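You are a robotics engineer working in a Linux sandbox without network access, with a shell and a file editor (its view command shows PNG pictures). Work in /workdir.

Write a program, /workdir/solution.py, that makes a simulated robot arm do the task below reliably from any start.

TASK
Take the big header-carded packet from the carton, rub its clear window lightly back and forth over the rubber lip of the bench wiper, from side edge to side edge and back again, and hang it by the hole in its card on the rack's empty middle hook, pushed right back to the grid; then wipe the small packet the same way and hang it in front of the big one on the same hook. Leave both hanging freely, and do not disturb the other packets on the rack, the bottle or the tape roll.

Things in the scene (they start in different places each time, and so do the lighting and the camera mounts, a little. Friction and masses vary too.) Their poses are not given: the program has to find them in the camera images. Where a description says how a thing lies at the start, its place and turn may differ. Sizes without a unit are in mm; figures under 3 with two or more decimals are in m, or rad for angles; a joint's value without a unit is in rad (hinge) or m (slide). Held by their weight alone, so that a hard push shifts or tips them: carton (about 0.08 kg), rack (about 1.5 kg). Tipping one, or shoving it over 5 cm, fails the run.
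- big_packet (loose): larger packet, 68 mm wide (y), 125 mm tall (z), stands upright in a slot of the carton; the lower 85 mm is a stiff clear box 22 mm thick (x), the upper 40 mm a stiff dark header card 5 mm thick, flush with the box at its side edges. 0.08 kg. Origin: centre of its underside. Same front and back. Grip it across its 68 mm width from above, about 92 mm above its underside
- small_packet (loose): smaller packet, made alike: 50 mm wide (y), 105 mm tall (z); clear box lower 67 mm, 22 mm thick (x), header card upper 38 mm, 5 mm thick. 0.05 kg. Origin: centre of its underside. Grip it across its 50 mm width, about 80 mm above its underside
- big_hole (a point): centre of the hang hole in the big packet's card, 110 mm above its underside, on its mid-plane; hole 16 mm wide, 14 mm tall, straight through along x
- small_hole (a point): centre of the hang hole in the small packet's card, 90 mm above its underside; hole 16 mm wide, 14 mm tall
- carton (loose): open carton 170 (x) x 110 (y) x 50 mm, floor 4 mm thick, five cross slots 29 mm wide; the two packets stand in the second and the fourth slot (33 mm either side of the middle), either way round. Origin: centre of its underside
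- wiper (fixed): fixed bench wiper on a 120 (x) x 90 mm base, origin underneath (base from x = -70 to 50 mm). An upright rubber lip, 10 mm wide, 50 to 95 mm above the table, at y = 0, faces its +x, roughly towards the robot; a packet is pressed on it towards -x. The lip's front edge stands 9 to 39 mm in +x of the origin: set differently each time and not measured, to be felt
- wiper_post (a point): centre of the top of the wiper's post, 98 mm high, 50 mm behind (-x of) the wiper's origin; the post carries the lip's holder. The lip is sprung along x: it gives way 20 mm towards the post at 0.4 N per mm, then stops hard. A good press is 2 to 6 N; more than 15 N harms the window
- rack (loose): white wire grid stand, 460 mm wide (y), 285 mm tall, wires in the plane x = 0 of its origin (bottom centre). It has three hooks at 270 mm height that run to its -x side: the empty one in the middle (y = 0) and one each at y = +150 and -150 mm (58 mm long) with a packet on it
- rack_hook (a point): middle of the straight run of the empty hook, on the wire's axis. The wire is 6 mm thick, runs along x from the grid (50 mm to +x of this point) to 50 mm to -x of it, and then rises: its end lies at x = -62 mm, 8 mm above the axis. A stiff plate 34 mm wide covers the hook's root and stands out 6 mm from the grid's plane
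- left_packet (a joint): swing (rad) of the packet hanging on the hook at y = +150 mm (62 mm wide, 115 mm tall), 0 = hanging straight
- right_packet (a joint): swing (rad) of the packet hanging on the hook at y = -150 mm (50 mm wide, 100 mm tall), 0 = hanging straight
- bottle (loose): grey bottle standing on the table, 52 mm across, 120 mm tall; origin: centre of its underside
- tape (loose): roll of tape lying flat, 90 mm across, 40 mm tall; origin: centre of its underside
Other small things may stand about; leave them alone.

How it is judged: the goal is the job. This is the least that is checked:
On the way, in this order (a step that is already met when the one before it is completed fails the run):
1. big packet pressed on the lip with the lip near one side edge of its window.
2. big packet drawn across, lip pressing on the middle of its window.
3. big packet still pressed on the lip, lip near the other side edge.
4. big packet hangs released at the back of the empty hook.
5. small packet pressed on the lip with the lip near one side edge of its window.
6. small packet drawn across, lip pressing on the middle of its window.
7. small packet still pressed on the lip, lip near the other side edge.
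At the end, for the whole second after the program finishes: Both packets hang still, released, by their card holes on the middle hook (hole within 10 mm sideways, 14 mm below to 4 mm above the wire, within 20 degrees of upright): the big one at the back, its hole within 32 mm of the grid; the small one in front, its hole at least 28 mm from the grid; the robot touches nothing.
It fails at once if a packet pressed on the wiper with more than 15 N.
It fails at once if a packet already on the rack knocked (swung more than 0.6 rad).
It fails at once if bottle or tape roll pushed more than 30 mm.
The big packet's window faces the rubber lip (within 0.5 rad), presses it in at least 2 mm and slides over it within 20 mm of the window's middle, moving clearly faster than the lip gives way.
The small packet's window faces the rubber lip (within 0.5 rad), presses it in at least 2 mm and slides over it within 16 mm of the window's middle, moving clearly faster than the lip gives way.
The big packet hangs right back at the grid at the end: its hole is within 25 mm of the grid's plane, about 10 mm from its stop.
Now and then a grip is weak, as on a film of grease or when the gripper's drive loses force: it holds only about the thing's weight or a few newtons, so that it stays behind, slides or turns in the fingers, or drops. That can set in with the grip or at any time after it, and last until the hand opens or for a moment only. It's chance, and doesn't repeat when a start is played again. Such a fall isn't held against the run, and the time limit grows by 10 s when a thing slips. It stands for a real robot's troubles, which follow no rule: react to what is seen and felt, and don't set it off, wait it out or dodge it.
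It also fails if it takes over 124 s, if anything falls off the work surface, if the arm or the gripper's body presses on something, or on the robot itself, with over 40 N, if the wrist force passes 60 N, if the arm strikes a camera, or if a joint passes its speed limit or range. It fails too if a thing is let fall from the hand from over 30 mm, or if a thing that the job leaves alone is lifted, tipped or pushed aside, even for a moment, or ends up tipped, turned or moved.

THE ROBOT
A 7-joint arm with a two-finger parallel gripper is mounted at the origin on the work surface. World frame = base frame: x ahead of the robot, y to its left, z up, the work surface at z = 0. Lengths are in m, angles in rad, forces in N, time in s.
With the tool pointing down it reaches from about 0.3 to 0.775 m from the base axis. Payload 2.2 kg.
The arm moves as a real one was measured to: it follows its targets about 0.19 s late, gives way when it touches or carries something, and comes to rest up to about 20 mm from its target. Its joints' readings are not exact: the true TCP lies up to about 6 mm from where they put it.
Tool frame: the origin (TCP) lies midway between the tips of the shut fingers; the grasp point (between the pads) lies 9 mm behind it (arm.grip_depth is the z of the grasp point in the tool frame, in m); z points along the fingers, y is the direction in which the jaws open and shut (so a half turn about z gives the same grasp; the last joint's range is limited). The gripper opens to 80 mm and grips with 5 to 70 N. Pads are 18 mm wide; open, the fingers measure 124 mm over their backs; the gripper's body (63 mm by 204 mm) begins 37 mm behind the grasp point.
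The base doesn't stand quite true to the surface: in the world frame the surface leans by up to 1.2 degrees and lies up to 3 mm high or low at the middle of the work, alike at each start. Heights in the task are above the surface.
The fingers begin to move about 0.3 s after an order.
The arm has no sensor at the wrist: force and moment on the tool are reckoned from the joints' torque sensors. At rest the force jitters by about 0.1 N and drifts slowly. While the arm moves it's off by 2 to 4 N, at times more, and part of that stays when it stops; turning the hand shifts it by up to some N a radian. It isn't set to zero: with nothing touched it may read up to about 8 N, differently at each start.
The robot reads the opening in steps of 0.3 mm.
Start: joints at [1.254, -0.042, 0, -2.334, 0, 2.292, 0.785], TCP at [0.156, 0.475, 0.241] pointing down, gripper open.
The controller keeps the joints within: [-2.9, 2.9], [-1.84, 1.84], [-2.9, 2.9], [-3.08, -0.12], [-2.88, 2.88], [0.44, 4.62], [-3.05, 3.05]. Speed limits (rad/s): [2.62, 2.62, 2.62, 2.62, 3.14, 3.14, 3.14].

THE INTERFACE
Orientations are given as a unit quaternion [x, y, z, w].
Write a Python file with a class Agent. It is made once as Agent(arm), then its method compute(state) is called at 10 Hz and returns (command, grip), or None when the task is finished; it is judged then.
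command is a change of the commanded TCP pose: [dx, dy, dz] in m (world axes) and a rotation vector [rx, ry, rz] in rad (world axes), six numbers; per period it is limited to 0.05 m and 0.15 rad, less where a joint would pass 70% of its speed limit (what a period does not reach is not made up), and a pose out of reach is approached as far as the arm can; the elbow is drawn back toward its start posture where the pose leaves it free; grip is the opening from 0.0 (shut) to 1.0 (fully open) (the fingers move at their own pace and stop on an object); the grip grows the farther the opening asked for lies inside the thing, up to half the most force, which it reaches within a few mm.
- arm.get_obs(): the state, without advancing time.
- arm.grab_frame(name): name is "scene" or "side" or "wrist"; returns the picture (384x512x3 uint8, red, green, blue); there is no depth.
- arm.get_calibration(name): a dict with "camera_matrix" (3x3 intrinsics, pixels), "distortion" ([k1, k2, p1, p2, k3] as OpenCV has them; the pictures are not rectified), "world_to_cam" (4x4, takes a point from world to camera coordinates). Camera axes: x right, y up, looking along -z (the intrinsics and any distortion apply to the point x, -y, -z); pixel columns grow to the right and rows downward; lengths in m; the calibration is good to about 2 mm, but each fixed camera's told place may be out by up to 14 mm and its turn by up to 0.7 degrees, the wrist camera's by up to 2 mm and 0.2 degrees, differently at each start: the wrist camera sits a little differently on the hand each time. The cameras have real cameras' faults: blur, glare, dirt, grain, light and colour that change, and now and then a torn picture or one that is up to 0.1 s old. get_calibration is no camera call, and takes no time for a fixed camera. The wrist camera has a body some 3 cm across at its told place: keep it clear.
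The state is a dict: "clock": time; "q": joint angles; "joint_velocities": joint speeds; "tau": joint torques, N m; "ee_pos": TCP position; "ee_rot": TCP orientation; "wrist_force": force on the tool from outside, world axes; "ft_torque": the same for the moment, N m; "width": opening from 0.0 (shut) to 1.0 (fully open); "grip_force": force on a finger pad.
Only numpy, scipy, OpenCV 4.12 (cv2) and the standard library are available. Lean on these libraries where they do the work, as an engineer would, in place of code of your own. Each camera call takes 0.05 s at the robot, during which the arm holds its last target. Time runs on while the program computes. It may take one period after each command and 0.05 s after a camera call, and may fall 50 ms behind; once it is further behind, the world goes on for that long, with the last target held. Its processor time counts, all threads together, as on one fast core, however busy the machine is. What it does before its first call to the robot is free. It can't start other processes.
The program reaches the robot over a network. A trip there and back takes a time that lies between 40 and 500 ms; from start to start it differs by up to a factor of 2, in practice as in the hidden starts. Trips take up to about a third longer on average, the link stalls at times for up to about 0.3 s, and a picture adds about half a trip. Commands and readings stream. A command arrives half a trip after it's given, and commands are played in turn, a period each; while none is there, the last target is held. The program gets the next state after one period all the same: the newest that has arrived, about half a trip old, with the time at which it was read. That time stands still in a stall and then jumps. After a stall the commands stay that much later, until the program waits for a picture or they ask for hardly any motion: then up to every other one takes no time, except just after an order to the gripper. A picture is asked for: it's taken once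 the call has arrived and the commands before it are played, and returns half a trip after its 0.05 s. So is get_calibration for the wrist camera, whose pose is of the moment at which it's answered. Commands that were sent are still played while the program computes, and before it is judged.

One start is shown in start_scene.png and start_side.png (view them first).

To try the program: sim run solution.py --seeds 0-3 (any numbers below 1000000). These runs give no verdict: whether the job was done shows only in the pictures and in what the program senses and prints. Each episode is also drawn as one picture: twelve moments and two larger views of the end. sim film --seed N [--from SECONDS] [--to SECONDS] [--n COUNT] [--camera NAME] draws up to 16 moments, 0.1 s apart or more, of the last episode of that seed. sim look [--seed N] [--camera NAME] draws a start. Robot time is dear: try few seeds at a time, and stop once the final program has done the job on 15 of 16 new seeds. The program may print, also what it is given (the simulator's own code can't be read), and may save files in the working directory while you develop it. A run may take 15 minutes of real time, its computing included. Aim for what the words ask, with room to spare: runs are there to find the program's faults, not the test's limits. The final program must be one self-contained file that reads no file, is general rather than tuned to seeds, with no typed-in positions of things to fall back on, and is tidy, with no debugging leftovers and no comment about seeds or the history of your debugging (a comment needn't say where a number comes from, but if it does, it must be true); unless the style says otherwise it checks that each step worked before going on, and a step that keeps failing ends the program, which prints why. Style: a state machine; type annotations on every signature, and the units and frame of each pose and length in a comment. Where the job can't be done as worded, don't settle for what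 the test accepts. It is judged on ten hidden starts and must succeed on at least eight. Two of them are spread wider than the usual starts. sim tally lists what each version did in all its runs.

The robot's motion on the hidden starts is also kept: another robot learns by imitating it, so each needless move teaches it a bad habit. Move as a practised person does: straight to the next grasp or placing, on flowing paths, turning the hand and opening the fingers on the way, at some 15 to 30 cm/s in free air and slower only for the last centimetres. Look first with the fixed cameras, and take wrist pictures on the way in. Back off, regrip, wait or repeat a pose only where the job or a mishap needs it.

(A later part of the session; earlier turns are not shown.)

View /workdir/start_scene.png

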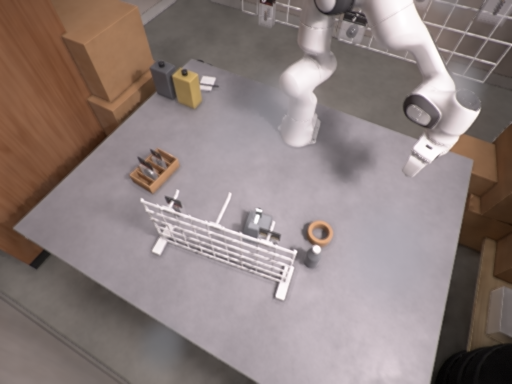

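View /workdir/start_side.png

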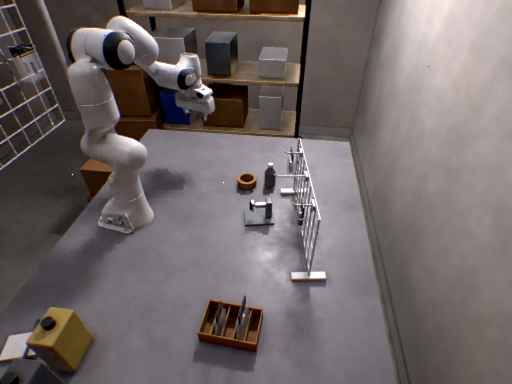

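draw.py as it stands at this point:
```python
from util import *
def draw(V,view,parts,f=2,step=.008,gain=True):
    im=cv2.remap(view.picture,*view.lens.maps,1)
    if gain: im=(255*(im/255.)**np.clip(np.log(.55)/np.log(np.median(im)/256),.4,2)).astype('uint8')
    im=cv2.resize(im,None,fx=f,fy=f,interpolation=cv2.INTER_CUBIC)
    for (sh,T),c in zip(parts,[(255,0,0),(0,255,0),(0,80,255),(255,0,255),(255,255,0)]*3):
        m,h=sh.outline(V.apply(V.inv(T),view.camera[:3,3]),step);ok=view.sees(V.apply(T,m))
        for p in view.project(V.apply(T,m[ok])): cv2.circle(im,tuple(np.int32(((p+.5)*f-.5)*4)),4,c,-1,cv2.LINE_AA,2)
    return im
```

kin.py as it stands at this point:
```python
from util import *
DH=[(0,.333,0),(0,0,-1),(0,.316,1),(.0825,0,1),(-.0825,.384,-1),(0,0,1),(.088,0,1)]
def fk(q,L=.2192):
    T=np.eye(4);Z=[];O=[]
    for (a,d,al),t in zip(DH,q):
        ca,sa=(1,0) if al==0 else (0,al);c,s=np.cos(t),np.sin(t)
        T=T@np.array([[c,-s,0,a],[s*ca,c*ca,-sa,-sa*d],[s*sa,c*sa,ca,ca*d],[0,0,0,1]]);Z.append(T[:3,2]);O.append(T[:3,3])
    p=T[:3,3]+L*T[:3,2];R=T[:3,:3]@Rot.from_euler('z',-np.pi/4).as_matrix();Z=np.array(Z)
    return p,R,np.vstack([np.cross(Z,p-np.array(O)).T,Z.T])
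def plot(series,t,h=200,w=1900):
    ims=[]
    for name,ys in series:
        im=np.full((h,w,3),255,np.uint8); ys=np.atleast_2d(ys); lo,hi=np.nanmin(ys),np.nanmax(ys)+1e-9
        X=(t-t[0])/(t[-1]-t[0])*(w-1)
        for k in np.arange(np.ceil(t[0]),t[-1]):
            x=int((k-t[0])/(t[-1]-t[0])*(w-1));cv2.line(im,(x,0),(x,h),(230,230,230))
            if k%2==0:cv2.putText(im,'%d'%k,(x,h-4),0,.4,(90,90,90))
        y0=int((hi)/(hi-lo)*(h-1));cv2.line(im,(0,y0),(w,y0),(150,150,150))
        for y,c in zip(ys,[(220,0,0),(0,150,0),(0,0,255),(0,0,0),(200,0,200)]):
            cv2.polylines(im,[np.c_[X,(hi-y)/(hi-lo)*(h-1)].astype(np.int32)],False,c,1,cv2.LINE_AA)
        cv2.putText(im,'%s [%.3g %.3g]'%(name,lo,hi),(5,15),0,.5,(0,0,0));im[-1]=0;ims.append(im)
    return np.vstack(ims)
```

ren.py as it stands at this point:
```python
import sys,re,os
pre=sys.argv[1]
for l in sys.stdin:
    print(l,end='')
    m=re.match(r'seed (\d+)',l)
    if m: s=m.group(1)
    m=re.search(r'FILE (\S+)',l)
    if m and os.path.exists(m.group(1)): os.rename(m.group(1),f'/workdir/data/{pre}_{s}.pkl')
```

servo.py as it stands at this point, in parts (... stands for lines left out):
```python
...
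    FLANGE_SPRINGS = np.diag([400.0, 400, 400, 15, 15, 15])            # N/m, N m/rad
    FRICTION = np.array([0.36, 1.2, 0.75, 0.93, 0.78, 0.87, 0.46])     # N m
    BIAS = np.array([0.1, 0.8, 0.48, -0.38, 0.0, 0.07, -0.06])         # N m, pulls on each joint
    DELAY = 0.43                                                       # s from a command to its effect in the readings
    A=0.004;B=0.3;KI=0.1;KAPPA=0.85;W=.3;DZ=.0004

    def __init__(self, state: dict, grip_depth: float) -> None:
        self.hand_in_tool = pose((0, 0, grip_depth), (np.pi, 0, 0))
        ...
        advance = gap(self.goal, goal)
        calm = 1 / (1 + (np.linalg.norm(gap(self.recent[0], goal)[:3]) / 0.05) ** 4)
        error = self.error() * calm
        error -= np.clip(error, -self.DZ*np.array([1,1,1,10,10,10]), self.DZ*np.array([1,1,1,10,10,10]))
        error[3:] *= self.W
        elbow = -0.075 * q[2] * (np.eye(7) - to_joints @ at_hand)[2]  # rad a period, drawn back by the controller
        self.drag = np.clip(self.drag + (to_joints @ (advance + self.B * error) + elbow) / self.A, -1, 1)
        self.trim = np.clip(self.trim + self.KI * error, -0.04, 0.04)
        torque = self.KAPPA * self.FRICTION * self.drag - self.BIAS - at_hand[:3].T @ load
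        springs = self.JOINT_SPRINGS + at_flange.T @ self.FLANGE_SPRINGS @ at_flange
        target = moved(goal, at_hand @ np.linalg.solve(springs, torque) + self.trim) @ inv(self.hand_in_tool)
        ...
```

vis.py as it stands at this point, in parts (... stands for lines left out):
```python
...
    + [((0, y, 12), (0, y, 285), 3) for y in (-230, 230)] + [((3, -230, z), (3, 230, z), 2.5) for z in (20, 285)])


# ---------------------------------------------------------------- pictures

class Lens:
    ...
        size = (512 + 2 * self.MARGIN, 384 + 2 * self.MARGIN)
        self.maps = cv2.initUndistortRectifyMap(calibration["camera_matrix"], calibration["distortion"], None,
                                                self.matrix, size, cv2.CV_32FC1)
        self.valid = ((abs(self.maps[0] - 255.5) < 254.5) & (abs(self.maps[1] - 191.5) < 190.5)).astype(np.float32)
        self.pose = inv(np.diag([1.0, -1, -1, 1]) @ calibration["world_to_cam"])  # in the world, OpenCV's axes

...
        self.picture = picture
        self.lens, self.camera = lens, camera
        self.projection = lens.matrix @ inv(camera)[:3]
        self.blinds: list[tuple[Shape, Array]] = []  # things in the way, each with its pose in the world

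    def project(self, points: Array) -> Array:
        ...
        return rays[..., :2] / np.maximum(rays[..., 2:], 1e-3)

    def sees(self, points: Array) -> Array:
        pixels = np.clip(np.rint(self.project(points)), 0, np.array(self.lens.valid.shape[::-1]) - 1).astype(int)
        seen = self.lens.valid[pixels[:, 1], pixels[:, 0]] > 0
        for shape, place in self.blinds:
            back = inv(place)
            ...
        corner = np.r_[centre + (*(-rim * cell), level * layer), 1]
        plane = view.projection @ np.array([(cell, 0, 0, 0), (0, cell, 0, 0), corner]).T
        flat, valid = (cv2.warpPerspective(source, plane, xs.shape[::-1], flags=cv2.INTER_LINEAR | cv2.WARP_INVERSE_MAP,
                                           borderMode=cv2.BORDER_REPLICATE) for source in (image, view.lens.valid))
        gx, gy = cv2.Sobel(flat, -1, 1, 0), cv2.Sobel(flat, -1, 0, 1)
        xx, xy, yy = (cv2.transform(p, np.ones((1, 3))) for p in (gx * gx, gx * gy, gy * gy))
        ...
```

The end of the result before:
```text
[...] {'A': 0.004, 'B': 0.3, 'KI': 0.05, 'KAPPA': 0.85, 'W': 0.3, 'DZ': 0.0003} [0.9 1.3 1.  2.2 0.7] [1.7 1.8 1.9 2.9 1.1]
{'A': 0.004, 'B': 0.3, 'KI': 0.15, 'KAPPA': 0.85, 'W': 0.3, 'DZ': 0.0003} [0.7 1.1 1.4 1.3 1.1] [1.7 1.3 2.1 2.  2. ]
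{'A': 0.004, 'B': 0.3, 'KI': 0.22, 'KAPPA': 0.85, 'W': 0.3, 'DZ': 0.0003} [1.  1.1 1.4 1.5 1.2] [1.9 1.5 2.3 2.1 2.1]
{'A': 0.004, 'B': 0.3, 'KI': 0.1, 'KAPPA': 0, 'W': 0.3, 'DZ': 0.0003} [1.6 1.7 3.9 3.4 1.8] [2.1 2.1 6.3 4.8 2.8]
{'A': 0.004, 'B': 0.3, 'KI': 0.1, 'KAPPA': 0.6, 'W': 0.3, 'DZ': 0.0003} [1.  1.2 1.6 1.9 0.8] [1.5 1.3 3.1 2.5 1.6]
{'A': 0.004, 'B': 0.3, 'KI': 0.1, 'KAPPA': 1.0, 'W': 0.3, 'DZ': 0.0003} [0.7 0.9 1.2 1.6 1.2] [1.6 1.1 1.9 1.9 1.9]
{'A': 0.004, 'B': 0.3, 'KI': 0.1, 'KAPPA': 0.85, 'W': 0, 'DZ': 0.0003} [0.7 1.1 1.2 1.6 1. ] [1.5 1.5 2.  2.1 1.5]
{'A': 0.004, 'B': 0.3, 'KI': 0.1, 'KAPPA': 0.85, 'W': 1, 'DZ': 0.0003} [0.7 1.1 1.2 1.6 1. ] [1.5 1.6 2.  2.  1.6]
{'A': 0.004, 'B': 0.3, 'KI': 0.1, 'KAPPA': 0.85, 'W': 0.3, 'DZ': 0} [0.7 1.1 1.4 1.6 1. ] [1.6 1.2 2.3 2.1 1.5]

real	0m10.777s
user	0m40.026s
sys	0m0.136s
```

```bash
cd /workdir; python3 - <<'E'
s=open('servo.py').read()
s=s.replace("    A=0.004;B=0.3;KI=0.1;KAPPA=0.85;W=.3;DZ=.0004\n","").replace("    DELAY = 0.43                                                       # s from a command to its effect in the readings\n","    TOLERANCE = np.array([0.3 * MM] * 3 + [0.003] * 3)                 # m and rad, left uncorrected\n")
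s=s.replace("-self.DZ*np.array([1,1,1,10,10,10]), self.DZ*np.array([1,1,1,10,10,10])","-self.TOLERANCE, self.TOLERANCE").replace("        error[3:] *= self.W\n","")
s=s.replace("self.B ","0.3 ").replace("self.A,","0.005,").replace("self.KI","0.1").replace("self.KAPPA","0.9")
open('servo.py','w').write(s)
s=open('vis.py').read()
s=s.replace("        self.blinds:","        self.valid = lens.valid.copy()\n        self.blinds:").replace("view.lens.valid","view.valid").replace("self.lens.valid","self.valid")
s=s.replace("    def sees(",'''    def cover(self, box: Sequence[float], place: Array) -> None:
        """Blanks out a box (mm in the frame whose world pose is place)."""
        corners = self.project(apply(place, np.reshape(box_edges(box), (-1, 3)) * MM))
        cv2.fillConvexPoly(self.valid, cv2.convexHull(corners.astype(np.int32)), 0.0)

    def sees(''')
s=s.replace("# ---------------------------------------------------------------- pictures",'''GRID = Shape(
    boxes=RACK.boxes + [(-6, 0, -17, 17, 252, 285)],
    wires=RACK.wires[:6] + [((0, y, 14), (0, y, 285), 2) for y in np.linspace(-230, 230, 10)[1:-1]]
    + [((3, -230, z), (3, 230, z), 2) for z in np.linspace(20, 285, 6)],
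    caps=HOOK.caps)


@dataclass
class Packet:
    """Sizes in m; heights are above the packet's underside."""
    name: str
    width: float
    height: float
    window: float  # height of the clear box
    hole: float    # height of the hole's centre
    grasp: float   # height at which it is gripped
    berth: float   # how far from the grid its hole is to hang
    mass: float    # kg

    def __post_init__(self) -> None:
        side, top, window, hole = (v / MM for v in (self.width / 2, self.height, self.window, self.hole))
        card = [(-2.5, 2.5, *span) for span in ((-side, -8, window, top), (8, side, window, top),
                                                (-9, 9, window, hole - 7), (-9, 9, hole + 7, top))]
        edges = box_edges((-2.5, 2.5, -side, side, window, top)) + box_edges((-2.5, 2.5, -8, 8, hole - 7, hole + 7))
        self.box = (-11, 11, -side, side, 0, window)
        self.card = Shape(solids=card, lines=edges)
        self.shape = Shape(solids=card, lines=edges + rectangle(-11, 11, -side, side, window))
        self.bulk = Shape(solids=card + [self.box])


BIG = Packet("big", 0.068, 0.125, 0.085, 0.110, grasp=0.097, berth=0.017, mass=0.08)
SMALL = Packet("small", 0.050, 0.105, 0.067, 0.090, grasp=0.080, berth=0.058, mass=0.05)


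# ---------------------------------------------------------------- pictures''')
open('vis.py','w').write(s)
E
cat > find.py <<'E'
# ---------------------------------------------------------------- finding things

UPRIGHT = (0.01, 0.01, 0.004, 0.015, 0.015, 0.08)  # prior of a thing that stands on the table: m and rad, own axes
ROUGH_WIPER = Shape(boxes=WIPER.boxes + [(-24, -8, -9, 9, 50, 95)])


def nudge(place: Array, values: Array) -> Array:
    """A pose changed by a shift (m) and a rotation vector (rad) in its own axes."""
    return place @ pose(values[:3], values[3:6])


def survey(views: Sequence[View]) -> tuple[Array, Array, list[Array]]:
    """World poses of the rack, the carton and the likeliest places of the wiper, from the fixed cameras."""
    rack_score, rack = search(views, RACK, (0.66, 0, 0), (0.16, 0.28), 0.004, np.arange(-0.3, 0.31, 0.03), 0.03, 0.012)[0]
    cartons = [search(views, CARTON, (0.47, y, 0), (0.22, 0.28), 0.004, np.arange(-1, 1.01, 0.1), 0.03, 0.012)[0]
               for y in (-0.28, 0.28)]
    carton_score, carton = max(cartons, key=lambda found: found[0])
    for view in views:
        view.cover((-95, 95, -65, 65, 0, 60), carton)
    wipers = search(views, ROUGH_WIPER, apply(rack, (-0.2, 0, 0)), (0.14, 0.3), 0.004, np.arange(-0.48, 0.49, 0.12), 0.015, 0.012, 4)
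    return rack, carton, [w for _, w in wipers if apply(inv(rack), w[:3, 3])[0] < -0.07]


def find_in_carton(view: View, guess: Array, packets: Sequence[Packet]) -> tuple[Array, list[Array], Fit]:
    """World poses of the carton and of the packets that stand in it."""
    carton = search([view], CARTON, guess[:3, 3] * (1, 1, 0), (0.04, 0.04), 0.002,
                    yaw_of(guess) + np.arange(-0.2, 0.21, 0.05), 0.015)[0][1]
    trials = []
    for side in (0.033, -0.033):
        found = [search([view], packet.shape, apply(carton, (x, 0, 0.004)), (0.008, 0.016), 0.001,
                        yaw_of(carton) + np.arange(-0.12, 0.121, 0.04), 0.008)[0] for packet, x in zip(packets, (side, -side))]
        trials.append((sum(score for score, _ in found), [inv(carton) @ place for _, place in found]))
    slots = max(trials, key=lambda trial: trial[0])[1]

    def model(v: Array) -> Parts:
        base = nudge(carton, v)
        return [(CARTON, base)] + [(packet.shape, base @ slot @ pose((x, y, 0), (0, pitch, yaw)))
                                   for packet, slot, (x, y, pitch, yaw) in zip(packets, slots, v[6:].reshape(-1, 4))]

    result = fit([view], model, UPRIGHT + (0.003, 0.005, 0.005, 0.05) * len(packets), 0.008)
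    places = [place for _, place in model(result.values)]
    return places[0], places[1:], result


def find_in_hand(view: View, hand: Array, packet: Packet, guess: Array) -> tuple[Array, Fit]:
    """The packet's pose in the hand's frame."""
    def model(v: Array) -> Parts:
        return [(packet.shape, hand @ pose(v[:3], v[3:]) @ guess)]

    result = fit([view], model, (0.002, 0.002, 0.002, 0.01, 0.05, 0.01), 0.005, (6, 4, 2.5, 1.5))
    return pose(result.values[:3], result.values[3:]) @ guess, result


def find_wiper(view: View, guess: Array) -> tuple[Array, float, Fit]:
    """The wiper's world pose, and how far (m) the lip's front edge stands out towards the robot from its origin."""
    wiper = search([view], WIPER, guess[:3, 3] * (1, 1, 0), (0.04, 0.04), 0.002,
                   yaw_of(guess) + np.arange(-0.4, 0.41, 0.05), 0.008)[0][1]
    lip = search([view], LIP, apply(wiper, (-0.024, 0, 0)), (0.018, 0.008), 0.001, np.array([yaw_of(wiper)]), 0.004)[0][1]
    front = (inv(wiper) @ lip)[0, 3]

    def model(v: Array) -> Parts:
        return [(WIPER, nudge(wiper, v)), (LIP, nudge(wiper, v) @ shift(front + v[6]))]

    result = fit([view], model, UPRIGHT + (0.005,), 0.006, (2.5, 1.5, 1.0))
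    return nudge(wiper, result.values), -(front + result.values[6]), result


def find_rack(views: Sequence[View], guess: Array, rough: bool) -> tuple[Array, Fit]:
    """The rack's world pose, fitted last to its empty hook alone."""
    knee = shift(-0.1, 0, 0.27)
    if rough:
        guess = search(views, HOOK, guess[:3, 3] * (1, 1, 0), (0.035, 0.035), 0.001,
                       yaw_of(guess) + np.arange(-0.06, 0.061, 0.03), 0.003)[0][1]
    for shape, prior, step, widths in ((GRID, (0.005, 0.005, 0.004, 0.015, 0.015, 0.04), 0.008, (6, 4, 2.5, 1.5)),
                                       (HOOK, (0.002, 0.002, 0.002, 0.002, 0.005, 0.01), 0.003, (2.5, 1.5, 1.0))):
        result = fit(views, lambda v: [(shape, nudge(guess @ knee, v) @ inv(knee))], prior, step, widths)
        guess = nudge(guess @ knee, result.values) @ inv(knee)
    return guess, result
E
cat > agent.py <<'E'
# ---------------------------------------------------------------- the job

FAST, NEAR, SLOW = 0.27, 0.12, 0.03  # m/s
Moves = Iterator[None]


class Agent:
    def __init__(self, arm: object) -> None:
        self.arm = arm
        self.servo = None
        self.grip = 1.0
        self.load = np.zeros(3)
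        self.todo = [BIG, SMALL]
        self.held = None
        self.machine = self.run()

    def compute(self, state: dict):
        if self.servo is None:
            self.servo = Servo(state, self.arm.grip_depth)
        self.servo.read(state)
        goal = next(self.machine, None)
        return None if goal is None else (self.servo.command(goal, self.load), self.grip)

    def note(self, *a): pass

    def go(self, *legs, hold=0, blend=5):
        yield from flow(self.servo.goal, legs, blend)
        yield from self.wait(hold)

    def wait(self, n):
        for _ in range(n):
            yield self.servo.goal

    def look(self) -> View:
        picture = self.arm.grab_frame("wrist")
        self.servo.read(self.arm.get_obs())
        self.servo.rested()
        view = View(picture, self.lens, self.servo.hand @ self.mount)
        if self.held is not None:
            self.held, r = find_in_hand(view, self.servo.hand, self.todo[0], self.held)
            self.note('held', view, [(self.todo[0].shape, self.servo.hand @ self.held)], r, gap(self.nominal, self.held@shift(z=self.todo[0].grasp)))
            view.blinds.append((self.todo[0].bulk, self.servo.hand @ self.held))
        return view

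    def transit(self, end):
        start = self.servo.goal
        a, b = start[:3, 3], end[:3, 3]
        middle = moved(start, gap(start, end) / 2)
        middle[2, 3] = max(a[2], b[2])
        radius = np.hypot(*middle[:2, 3])
        middle[:2, 3] *= max(radius, 0.39) / radius
        return [(middle, FAST), (end, FAST)]

    def run(self):
        views = []
        for name in ("scene", "side"):
            lens = Lens(self.arm.get_calibration(name))
            views.append(View(self.arm.grab_frame(name), lens, lens.pose))
        self.lens = Lens(self.arm.get_calibration("wrist"))
        self.servo.read(self.arm.get_obs())
        self.mount = inv(self.servo.hand) @ self.lens.pose
        self.rack, self.carton, wipers = survey(views)
        self.wiper = wipers[0]
        for v in views: self.note('fixed', v, [(RACK, self.rack), (CARTON, self.carton), (WIPER, self.wiper)], None, None)
        self.lean = 0.25
        lean = pose(rotvec=(0, -self.lean, 0))
        self.nominal = inv(lean)
        while self.todo:
            p = self.todo[0]
            yield from self.go(*self.transit(self.carton @ shift(-0.045, 0, 0.19) @ lean), hold=4)
            view = self.look()
            self.carton, places, r = find_in_carton(view, self.carton, self.todo)
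            self.note('carton', view, [(CARTON, self.carton)] + [(k.shape, t) for k, t in zip(self.todo, places)], r, None)
            grasp = places[0] @ shift(z=p.grasp) @ lean
            self.grip = min(1.0, (p.width + 0.02) / 0.08)
            yield from self.go((shift(z=0.055) @ grasp, NEAR), (shift(z=0.015) @ grasp, 0.08), (grasp, 0.05), hold=3)
            self.grip = (p.width - 0.015) / 0.08
            yield from self.wait(9)
            self.held = inv(self.servo.hand) @ places[0]
            self.note('grasped', None, None, None, gap(self.nominal, self.held@shift(z=p.grasp)))
            self.load = np.array([0, 0, -9.81 * p.mass])
            up = shift(z=0.135) @ grasp
            spot = pose(self.wiper[:3, 3], (0, 0, yaw_of(self.wiper))) @ shift(-0.1, 0, 0.24) @ lean
            yield from self.go((shift(z=0.05) @ grasp, NEAR), (up, FAST), (spot, FAST), hold=4)
            view = self.look()
            self.wiper, self.lip, r = find_wiper(view, self.wiper)
            self.note('wiper', view, [(WIPER, self.wiper), (LIP, self.wiper @ shift(-self.lip))], r, self.lip)

            def at(depth, y, z=0.0):
                return self.wiper @ shift(-self.lip - 0.011 + depth, y, 0.0725 - p.window / 2 + z) @ inv(self.held)
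            edge = p.width / 2 - 0.005
            yield from self.go((at(-0.045, edge, 0.03), FAST), (at(-0.012, edge), NEAR), (at(0, edge), 0.04))
            self.load = self.load + self.wiper[:3, 0] * -3.2
            yield from self.go((at(0.008, edge), SLOW), hold=5, blend=3)
            view = self.look()
            self.note('press', view, [(WIPER, self.wiper), (LIP, self.wiper @ shift(-self.lip + 0.008))], None, None)
            for y in (-edge, edge):
                yield from self.go((at(0.008, y), 0.05), hold=5, blend=3)
                view = self.look()
                self.note('press', view, [(WIPER, self.wiper), (LIP, self.wiper @ shift(-self.lip + 0.008))], None, None)
            self.load = np.array([0, 0, -9.81 * p.mass])

            def hole(x, y, z):
                return self.rack @ shift(x, y, z - p.hole) @ inv(self.held)
            here = apply(inv(self.rack), self.servo.goal[:3, 3])
            x = min(here[0] - 0.02, -0.205)
            side = np.copysign(0.03, here[1])
            yield from self.go((at(-0.015, edge), NEAR), (hole(x, here[1], 0.17), FAST), (hole(min(-0.19, x + 0.03), side, 0.27), FAST), (hole(-0.16, side, 0.29), FAST), hold=4)
            views = [self.look()]
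            self.rack, r = find_rack(views, self.rack, True)
            self.note('hook1', views[0], [(GRID, self.rack)], r, None)
            yield from self.go((hole(-0.135, 0, 0.277), 0.08), hold=4)
            views.append(self.look())
            self.rack, r = find_rack(views, self.rack, False)
            for v in views: self.note('hook2', v, [(GRID, self.rack)], r, None)
            yield from self.go((hole(-0.125, 0, 0.277), SLOW), (hole(-0.112, 0, 0.277), 0.025), (hole(-0.098, 0, 0.2705), 0.025),
                               (hole(-p.berth - 0.015, 0, 0.27), 0.06), (hole(-p.berth, 0, 0.268), SLOW), hold=5, blend=3)
            view = self.look()
            self.note('back', view, [(GRID, self.rack)], None, None)
            self.grip = min(1.0, (p.width + 0.02) / 0.08)
            yield from self.wait(7)
            self.held = None
            self.load = np.zeros(3)
            up = self.servo.goal @ shift(z=0.05)
            yield from self.go((up, NEAR), (up @ shift(-0.04, 0, 0.02), FAST), hold=4)
            view = self.look()
            self.note('hung', view, [(GRID, self.rack), (p.shape, self.rack @ shift(-p.berth, 0, 0.266 - p.hole))], None, None)
            self.todo.pop(0)
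E
cat > dbg.py <<'E'


import pickle as _pk, time as _tm, traceback as _tb
np.set_printoptions(precision=4, suppress=True, linewidth=200)
_Base = Agent
class Agent(_Base):
    def __init__(s, arm):
        s.notes = []; s.log = []; super().__init__(arm)
    def note(s, tag, view, parts, r, extra):
        s.notes.append(dict(tag=tag, t=s.servo.state['clock'], st=s.servo.state, hand=s.servo.hand, held=s.held, n=len(s.todo), extra=extra,
            view=None if view is None else (view.picture, view.camera, [(b.__dict__, t) for b, t in view.blinds]),
            parts=None if parts is None else [(k.__dict__, t) for k, t in parts], fit=None if r is None else r.__dict__))
    def compute(s, st):
        if not s.log: s.cal = {n: s.arm.get_calibration(n) for n in ('scene', 'side')}
        try: out = super().compute(st)
        except Exception: _tb.print_exc(file=__import__('sys').stdout); out = None
        if out is None:
            f = f'/workdir/data/tmp_{_tm.time()}_{np.random.default_rng().integers(1e9)}.pkl'
            _pk.dump(dict(notes=s.notes, log=s.log, cal=s.cal, lens=s.lens.__dict__, mount=s.mount), open(f, 'wb')); print('FILE', f)
        else: s.log.append(dict(st=s.servo.state, goal=s.servo.goal, sent=s.servo.sent, hand=s.servo.hand, err=s.servo.error(), trim=s.servo.trim, grip=s.grip))
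        return out
E
cat > build.sh <<'E'
cd /workdir; { cat vis.py; echo; echo; cat find.py; echo; echo; cat servo.py; echo; echo; cat agent.py; } > lib.py; cat lib.py dbg.py > dev.py
E
cat > show.py <<'E'
import sys
from draw import *
from kin import plot
import lib as V
def views(d):
    L=V.Lens.__new__(V.Lens);L.__dict__=d['lens'];k=0
    for n in d['notes']:
        if n['view'] is not None:
            l=L
            if n['tag']=='fixed': l=V.Lens(d['cal'][('scene','side')[k%2]]);k+=1
            n['v']=V.View(n['view'][0],l,n['view'][1]);n['v'].blinds=[(V.Shape(**b),t) for b,t in n['view'][2]]
            n['P']=[(V.Shape(**b),t) for b,t in n['parts']]
    return d['notes']
if __name__=='__main__':
    d=load(sys.argv[1]);N=views(d);ims=[];last=None
    for n in N:
        f=n['fit'];print('%5.1f'%n['t'],n['tag'],'' if f is None else 'sup %s v %s sd %s'%(f['support'].round(2),(f['values']*1e3).round(1),(f['spread']*1e3).round(1)),'' if n['extra'] is None else np.round(np.array(n['extra'])*1e3,1))
        if 'v' in n:
            if last is not None and last['view'][0] is n['view'][0] and last['tag']=='held': ims.pop();n['P']=n['P']+last['P']
            im=draw(V,n['v'],n['P'],1,.006) if len(sys.argv)<3 else None
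            if im is not None: cv2.putText(im,'%s %.1f'%(n['tag'],n['t']),(5,20),0,.6,(255,255,0),2)
            ims.append(im);last=n
    if len(sys.argv)<3: save(tile(ims,4))
    L=d['log'];t=np.array([l['st']['clock'] for l in L]);g=lambda f:np.array([f(l) for l in L]).T
    save(plot([('pos',g(lambda l:l['hand'][:3,3])),('err',np.clip(g(lambda l:l['err'][:3])*1e3,-6,6)),('trim',g(lambda l:l['trim'][:3])*1e3),('F',g(lambda l:l['st']['wrist_force'])),('grip',g(lambda l:[l['st']['width']*80,l['st']['grip_force'],l['grip']*80]))],t,230),'m2.png')
E
sh build.sh; time sim run dev.py --seeds 0 | python3 ren.py r; python3 show.py r_0
```

View /workdir/m.png

View /workdir/m2.png

```text
seed 0: ran (60.62 s, 0.97 s of it while the program computed)
  peaks (forces smoothed over 0.04 s; joint_speed as a share of its limit): {'wrist_N': 4.41, 'joint_speed': 0.39}
  printed:
    FILE /workdir/data/tmp_1799220550.4652975_857772719.pkl
seed 0 drawn, picture: /workdir/pics/film_36_0.png
1 run
  1.0 fixed  
  1.0 fixed  
  6.1 carton sup [0.59 0.68 0.6 ] v [  1.    0.9  -1.    7.    6.9  22.1  -2.4   1.    0.5 -26.9  -1.7  -1.8   1.1 -21.7] sd [0.2 0.3 0.3 6.8 4.7 2.  0.5 0.5 4.2 5.5 0.4 0.4 4.4 9. ] 
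  9.0 grasped  [-0.2  1.7  2.9 -3.2 -2.8 -1. ]
 12.7 held sup [0.71] v [ 0.3 -2.8  0.1 -1.5  5.2  1.8] sd [0.2 0.1 0.3 5.  4.8 5.6] [ 0.1 -1.1  3.  -4.8  2.4  0.8]
 12.7 wiper sup [0.62 0.7 ] v [  0.2  -0.   -4.4   4.3  12.4 -16.9  -0.4] sd [0.2 0.2 0.8 2.8 4.4 3.4 0.4] 16.4
 15.7 held sup [0.71] v [ 0.2 -0.1  0.3 -3.1 12.  -2.5] sd [0.2 0.1 0.3 5.  4.8 5.6] [ 0.3 -1.2  3.3 -7.9 14.4 -1.6]
 15.7 press  
 18.1 held sup [0.71] v [0.1 0.  0.1 1.5 3.4 3.3] sd [0.2 0.1 0.3 5.  4.8 5.6] [ 0.4 -1.1  3.4 -6.4 17.8  1.7]
 18.1 press  
 20.4 held sup [0.73] v [-0.1 -0.  -0.2  0.4 -0.2  0.6] sd [0.2 0.1 0.3 5.  4.8 5.6] [ 0.3 -1.1  3.2 -6.  17.6  2.3]
 20.4 press  
 22.7 held sup [0.65] v [  0.    0.    0.   -0.2 -21.6  -0.7] sd [0.2 0.1 0.3 5.1 4.9 5.7] [ 0.3 -1.1  3.2 -6.2 -4.   1.5]
 22.7 hook1 sup [0.74] v [ 0.4 -0.8 -2.1  0.   0.4  2.7] sd [0.2 0.5 1.3 2.  4.9 5.3] 
 24.8 held sup [0.65] v [ 0.1  0.   0.1 -0.7  5.9  0.8] sd [0.2 0.1 0.3 5.1 4.9 5.6] [ 0.4 -1.1  3.3 -6.9  1.9  2.4]
 24.8 hook2 sup [0.55] v [ 3.4 -0.8 -7.7  0.2  2.1  3.5] sd [0.5 0.1 0.3 2.  4.9 2.3] 
 24.8 hook2 sup [0.55] v [ 3.4 -0.8 -7.7  0.2  2.1  3.5] sd [0.5 0.1 0.3 2.  4.9 2.3] 
 29.4 held sup [0.42] v [-0.2  0.1 -0.3 -3.6  1.7 -1.7] sd [0.3 0.2 0.3 5.7 5.9 6.6] [  0.1  -1.    3.  -10.5   3.6   0.7]
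 29.4 back  
 32.0 hung  
 34.9 carton sup [0.59 0.47] v [ -1.4   0.5   0.5  -2.3  18.3   6.1  -1.3  -1.    3.3 -21.4] sd [0.2 0.3 0.3 7.7 6.3 2.  0.5 0.5 4.6 9.3] 
 38.1 grasped  [ 0.8  2.1  1.   3.  -9.  -1. ]
 41.9 held sup [0.66] v [  1.6  -3.4  -0.3  -9.2 -10.4  -8.2] sd [0.3 0.1 0.3 5.9 6.1 6.7] [  2.4  -1.3   0.7  -6.2 -19.5  -9.1]
 41.9 wiper sup [0.64 0.72] v [-0.4  0.2 -3.3  3.5  8.9 -0.9 -0.5] sd [0.2 0.2 0.7 3.  4.2 3.6 0.4] 16.5
 44.9 held sup [0.74] v [ 0.  -0.   0.2 -1.  17.8 -2.3] sd [0.3 0.1 0.3 5.9 5.1 6.6] [  2.4  -1.3   0.8  -7.4  -1.7 -11.3]
 44.9 press  
 46.8 held sup [0.74] v [-0.   0.  -0.   0.9  3.5 -1.1] sd [0.3 0.1 0.3 5.8 5.1 6.5] [  2.4  -1.3   0.8  -6.5   1.9 -12.4]
 46.8 press  
 48.8 held sup [0.74] v [-0.1 -0.  -0.1  0.1 -0.8 -0.6] sd [0.3 0.1 0.3 5.8 5.1 6.5] [  2.3  -1.3   0.7  -6.4   1.1 -13. ]
 48.8 press  
 51.2 held sup [0.64] v [  0.1   0.   -0.   -1.5 -17.4  -0.7] sd [0.3 0.1 0.4 5.9 6.1 6.7] [  2.4  -1.3   0.7  -7.9 -16.3 -13.7]
 51.2 hook1 sup [0.64] v [ 1.9 -1.4 -3.8  0.   0.5  2. ] sd [0.2 0.5 1.3 2.  4.9 4.2] 
 53.0 held sup [0.67] v [-0.1 -0.  -0.1 -0.2 -0.9 -0.2] sd [0.3 0.1 0.3 5.9 6.  6.6] [  2.3  -1.3   0.6  -8.1 -17.2 -14. ]
 53.0 hook2 sup [0.55] v [ 2.2 -1.  -7.4  0.1  2.2  1.6] sd [0.3 0.1 0.3 2.  4.7 2.3] 
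 53.0 hook2 sup [0.55] v [ 2.2 -1.  -7.4  0.1  2.2  1.6] sd [0.3 0.1 0.3 2.  4.7 2.3] 
 56.6 held sup [0.63] v [-0.   0.  -0.1  0.3 -2.9  0.4] sd [0.3 0.1 0.4 5.7 6.2 6.6] [  2.3  -1.3   0.5  -7.8 -20.1 -13.6]
 56.6 back  
 59.2 hung  

real	0m55.767s
user	0m0.036s
sys	0m0.021s
```

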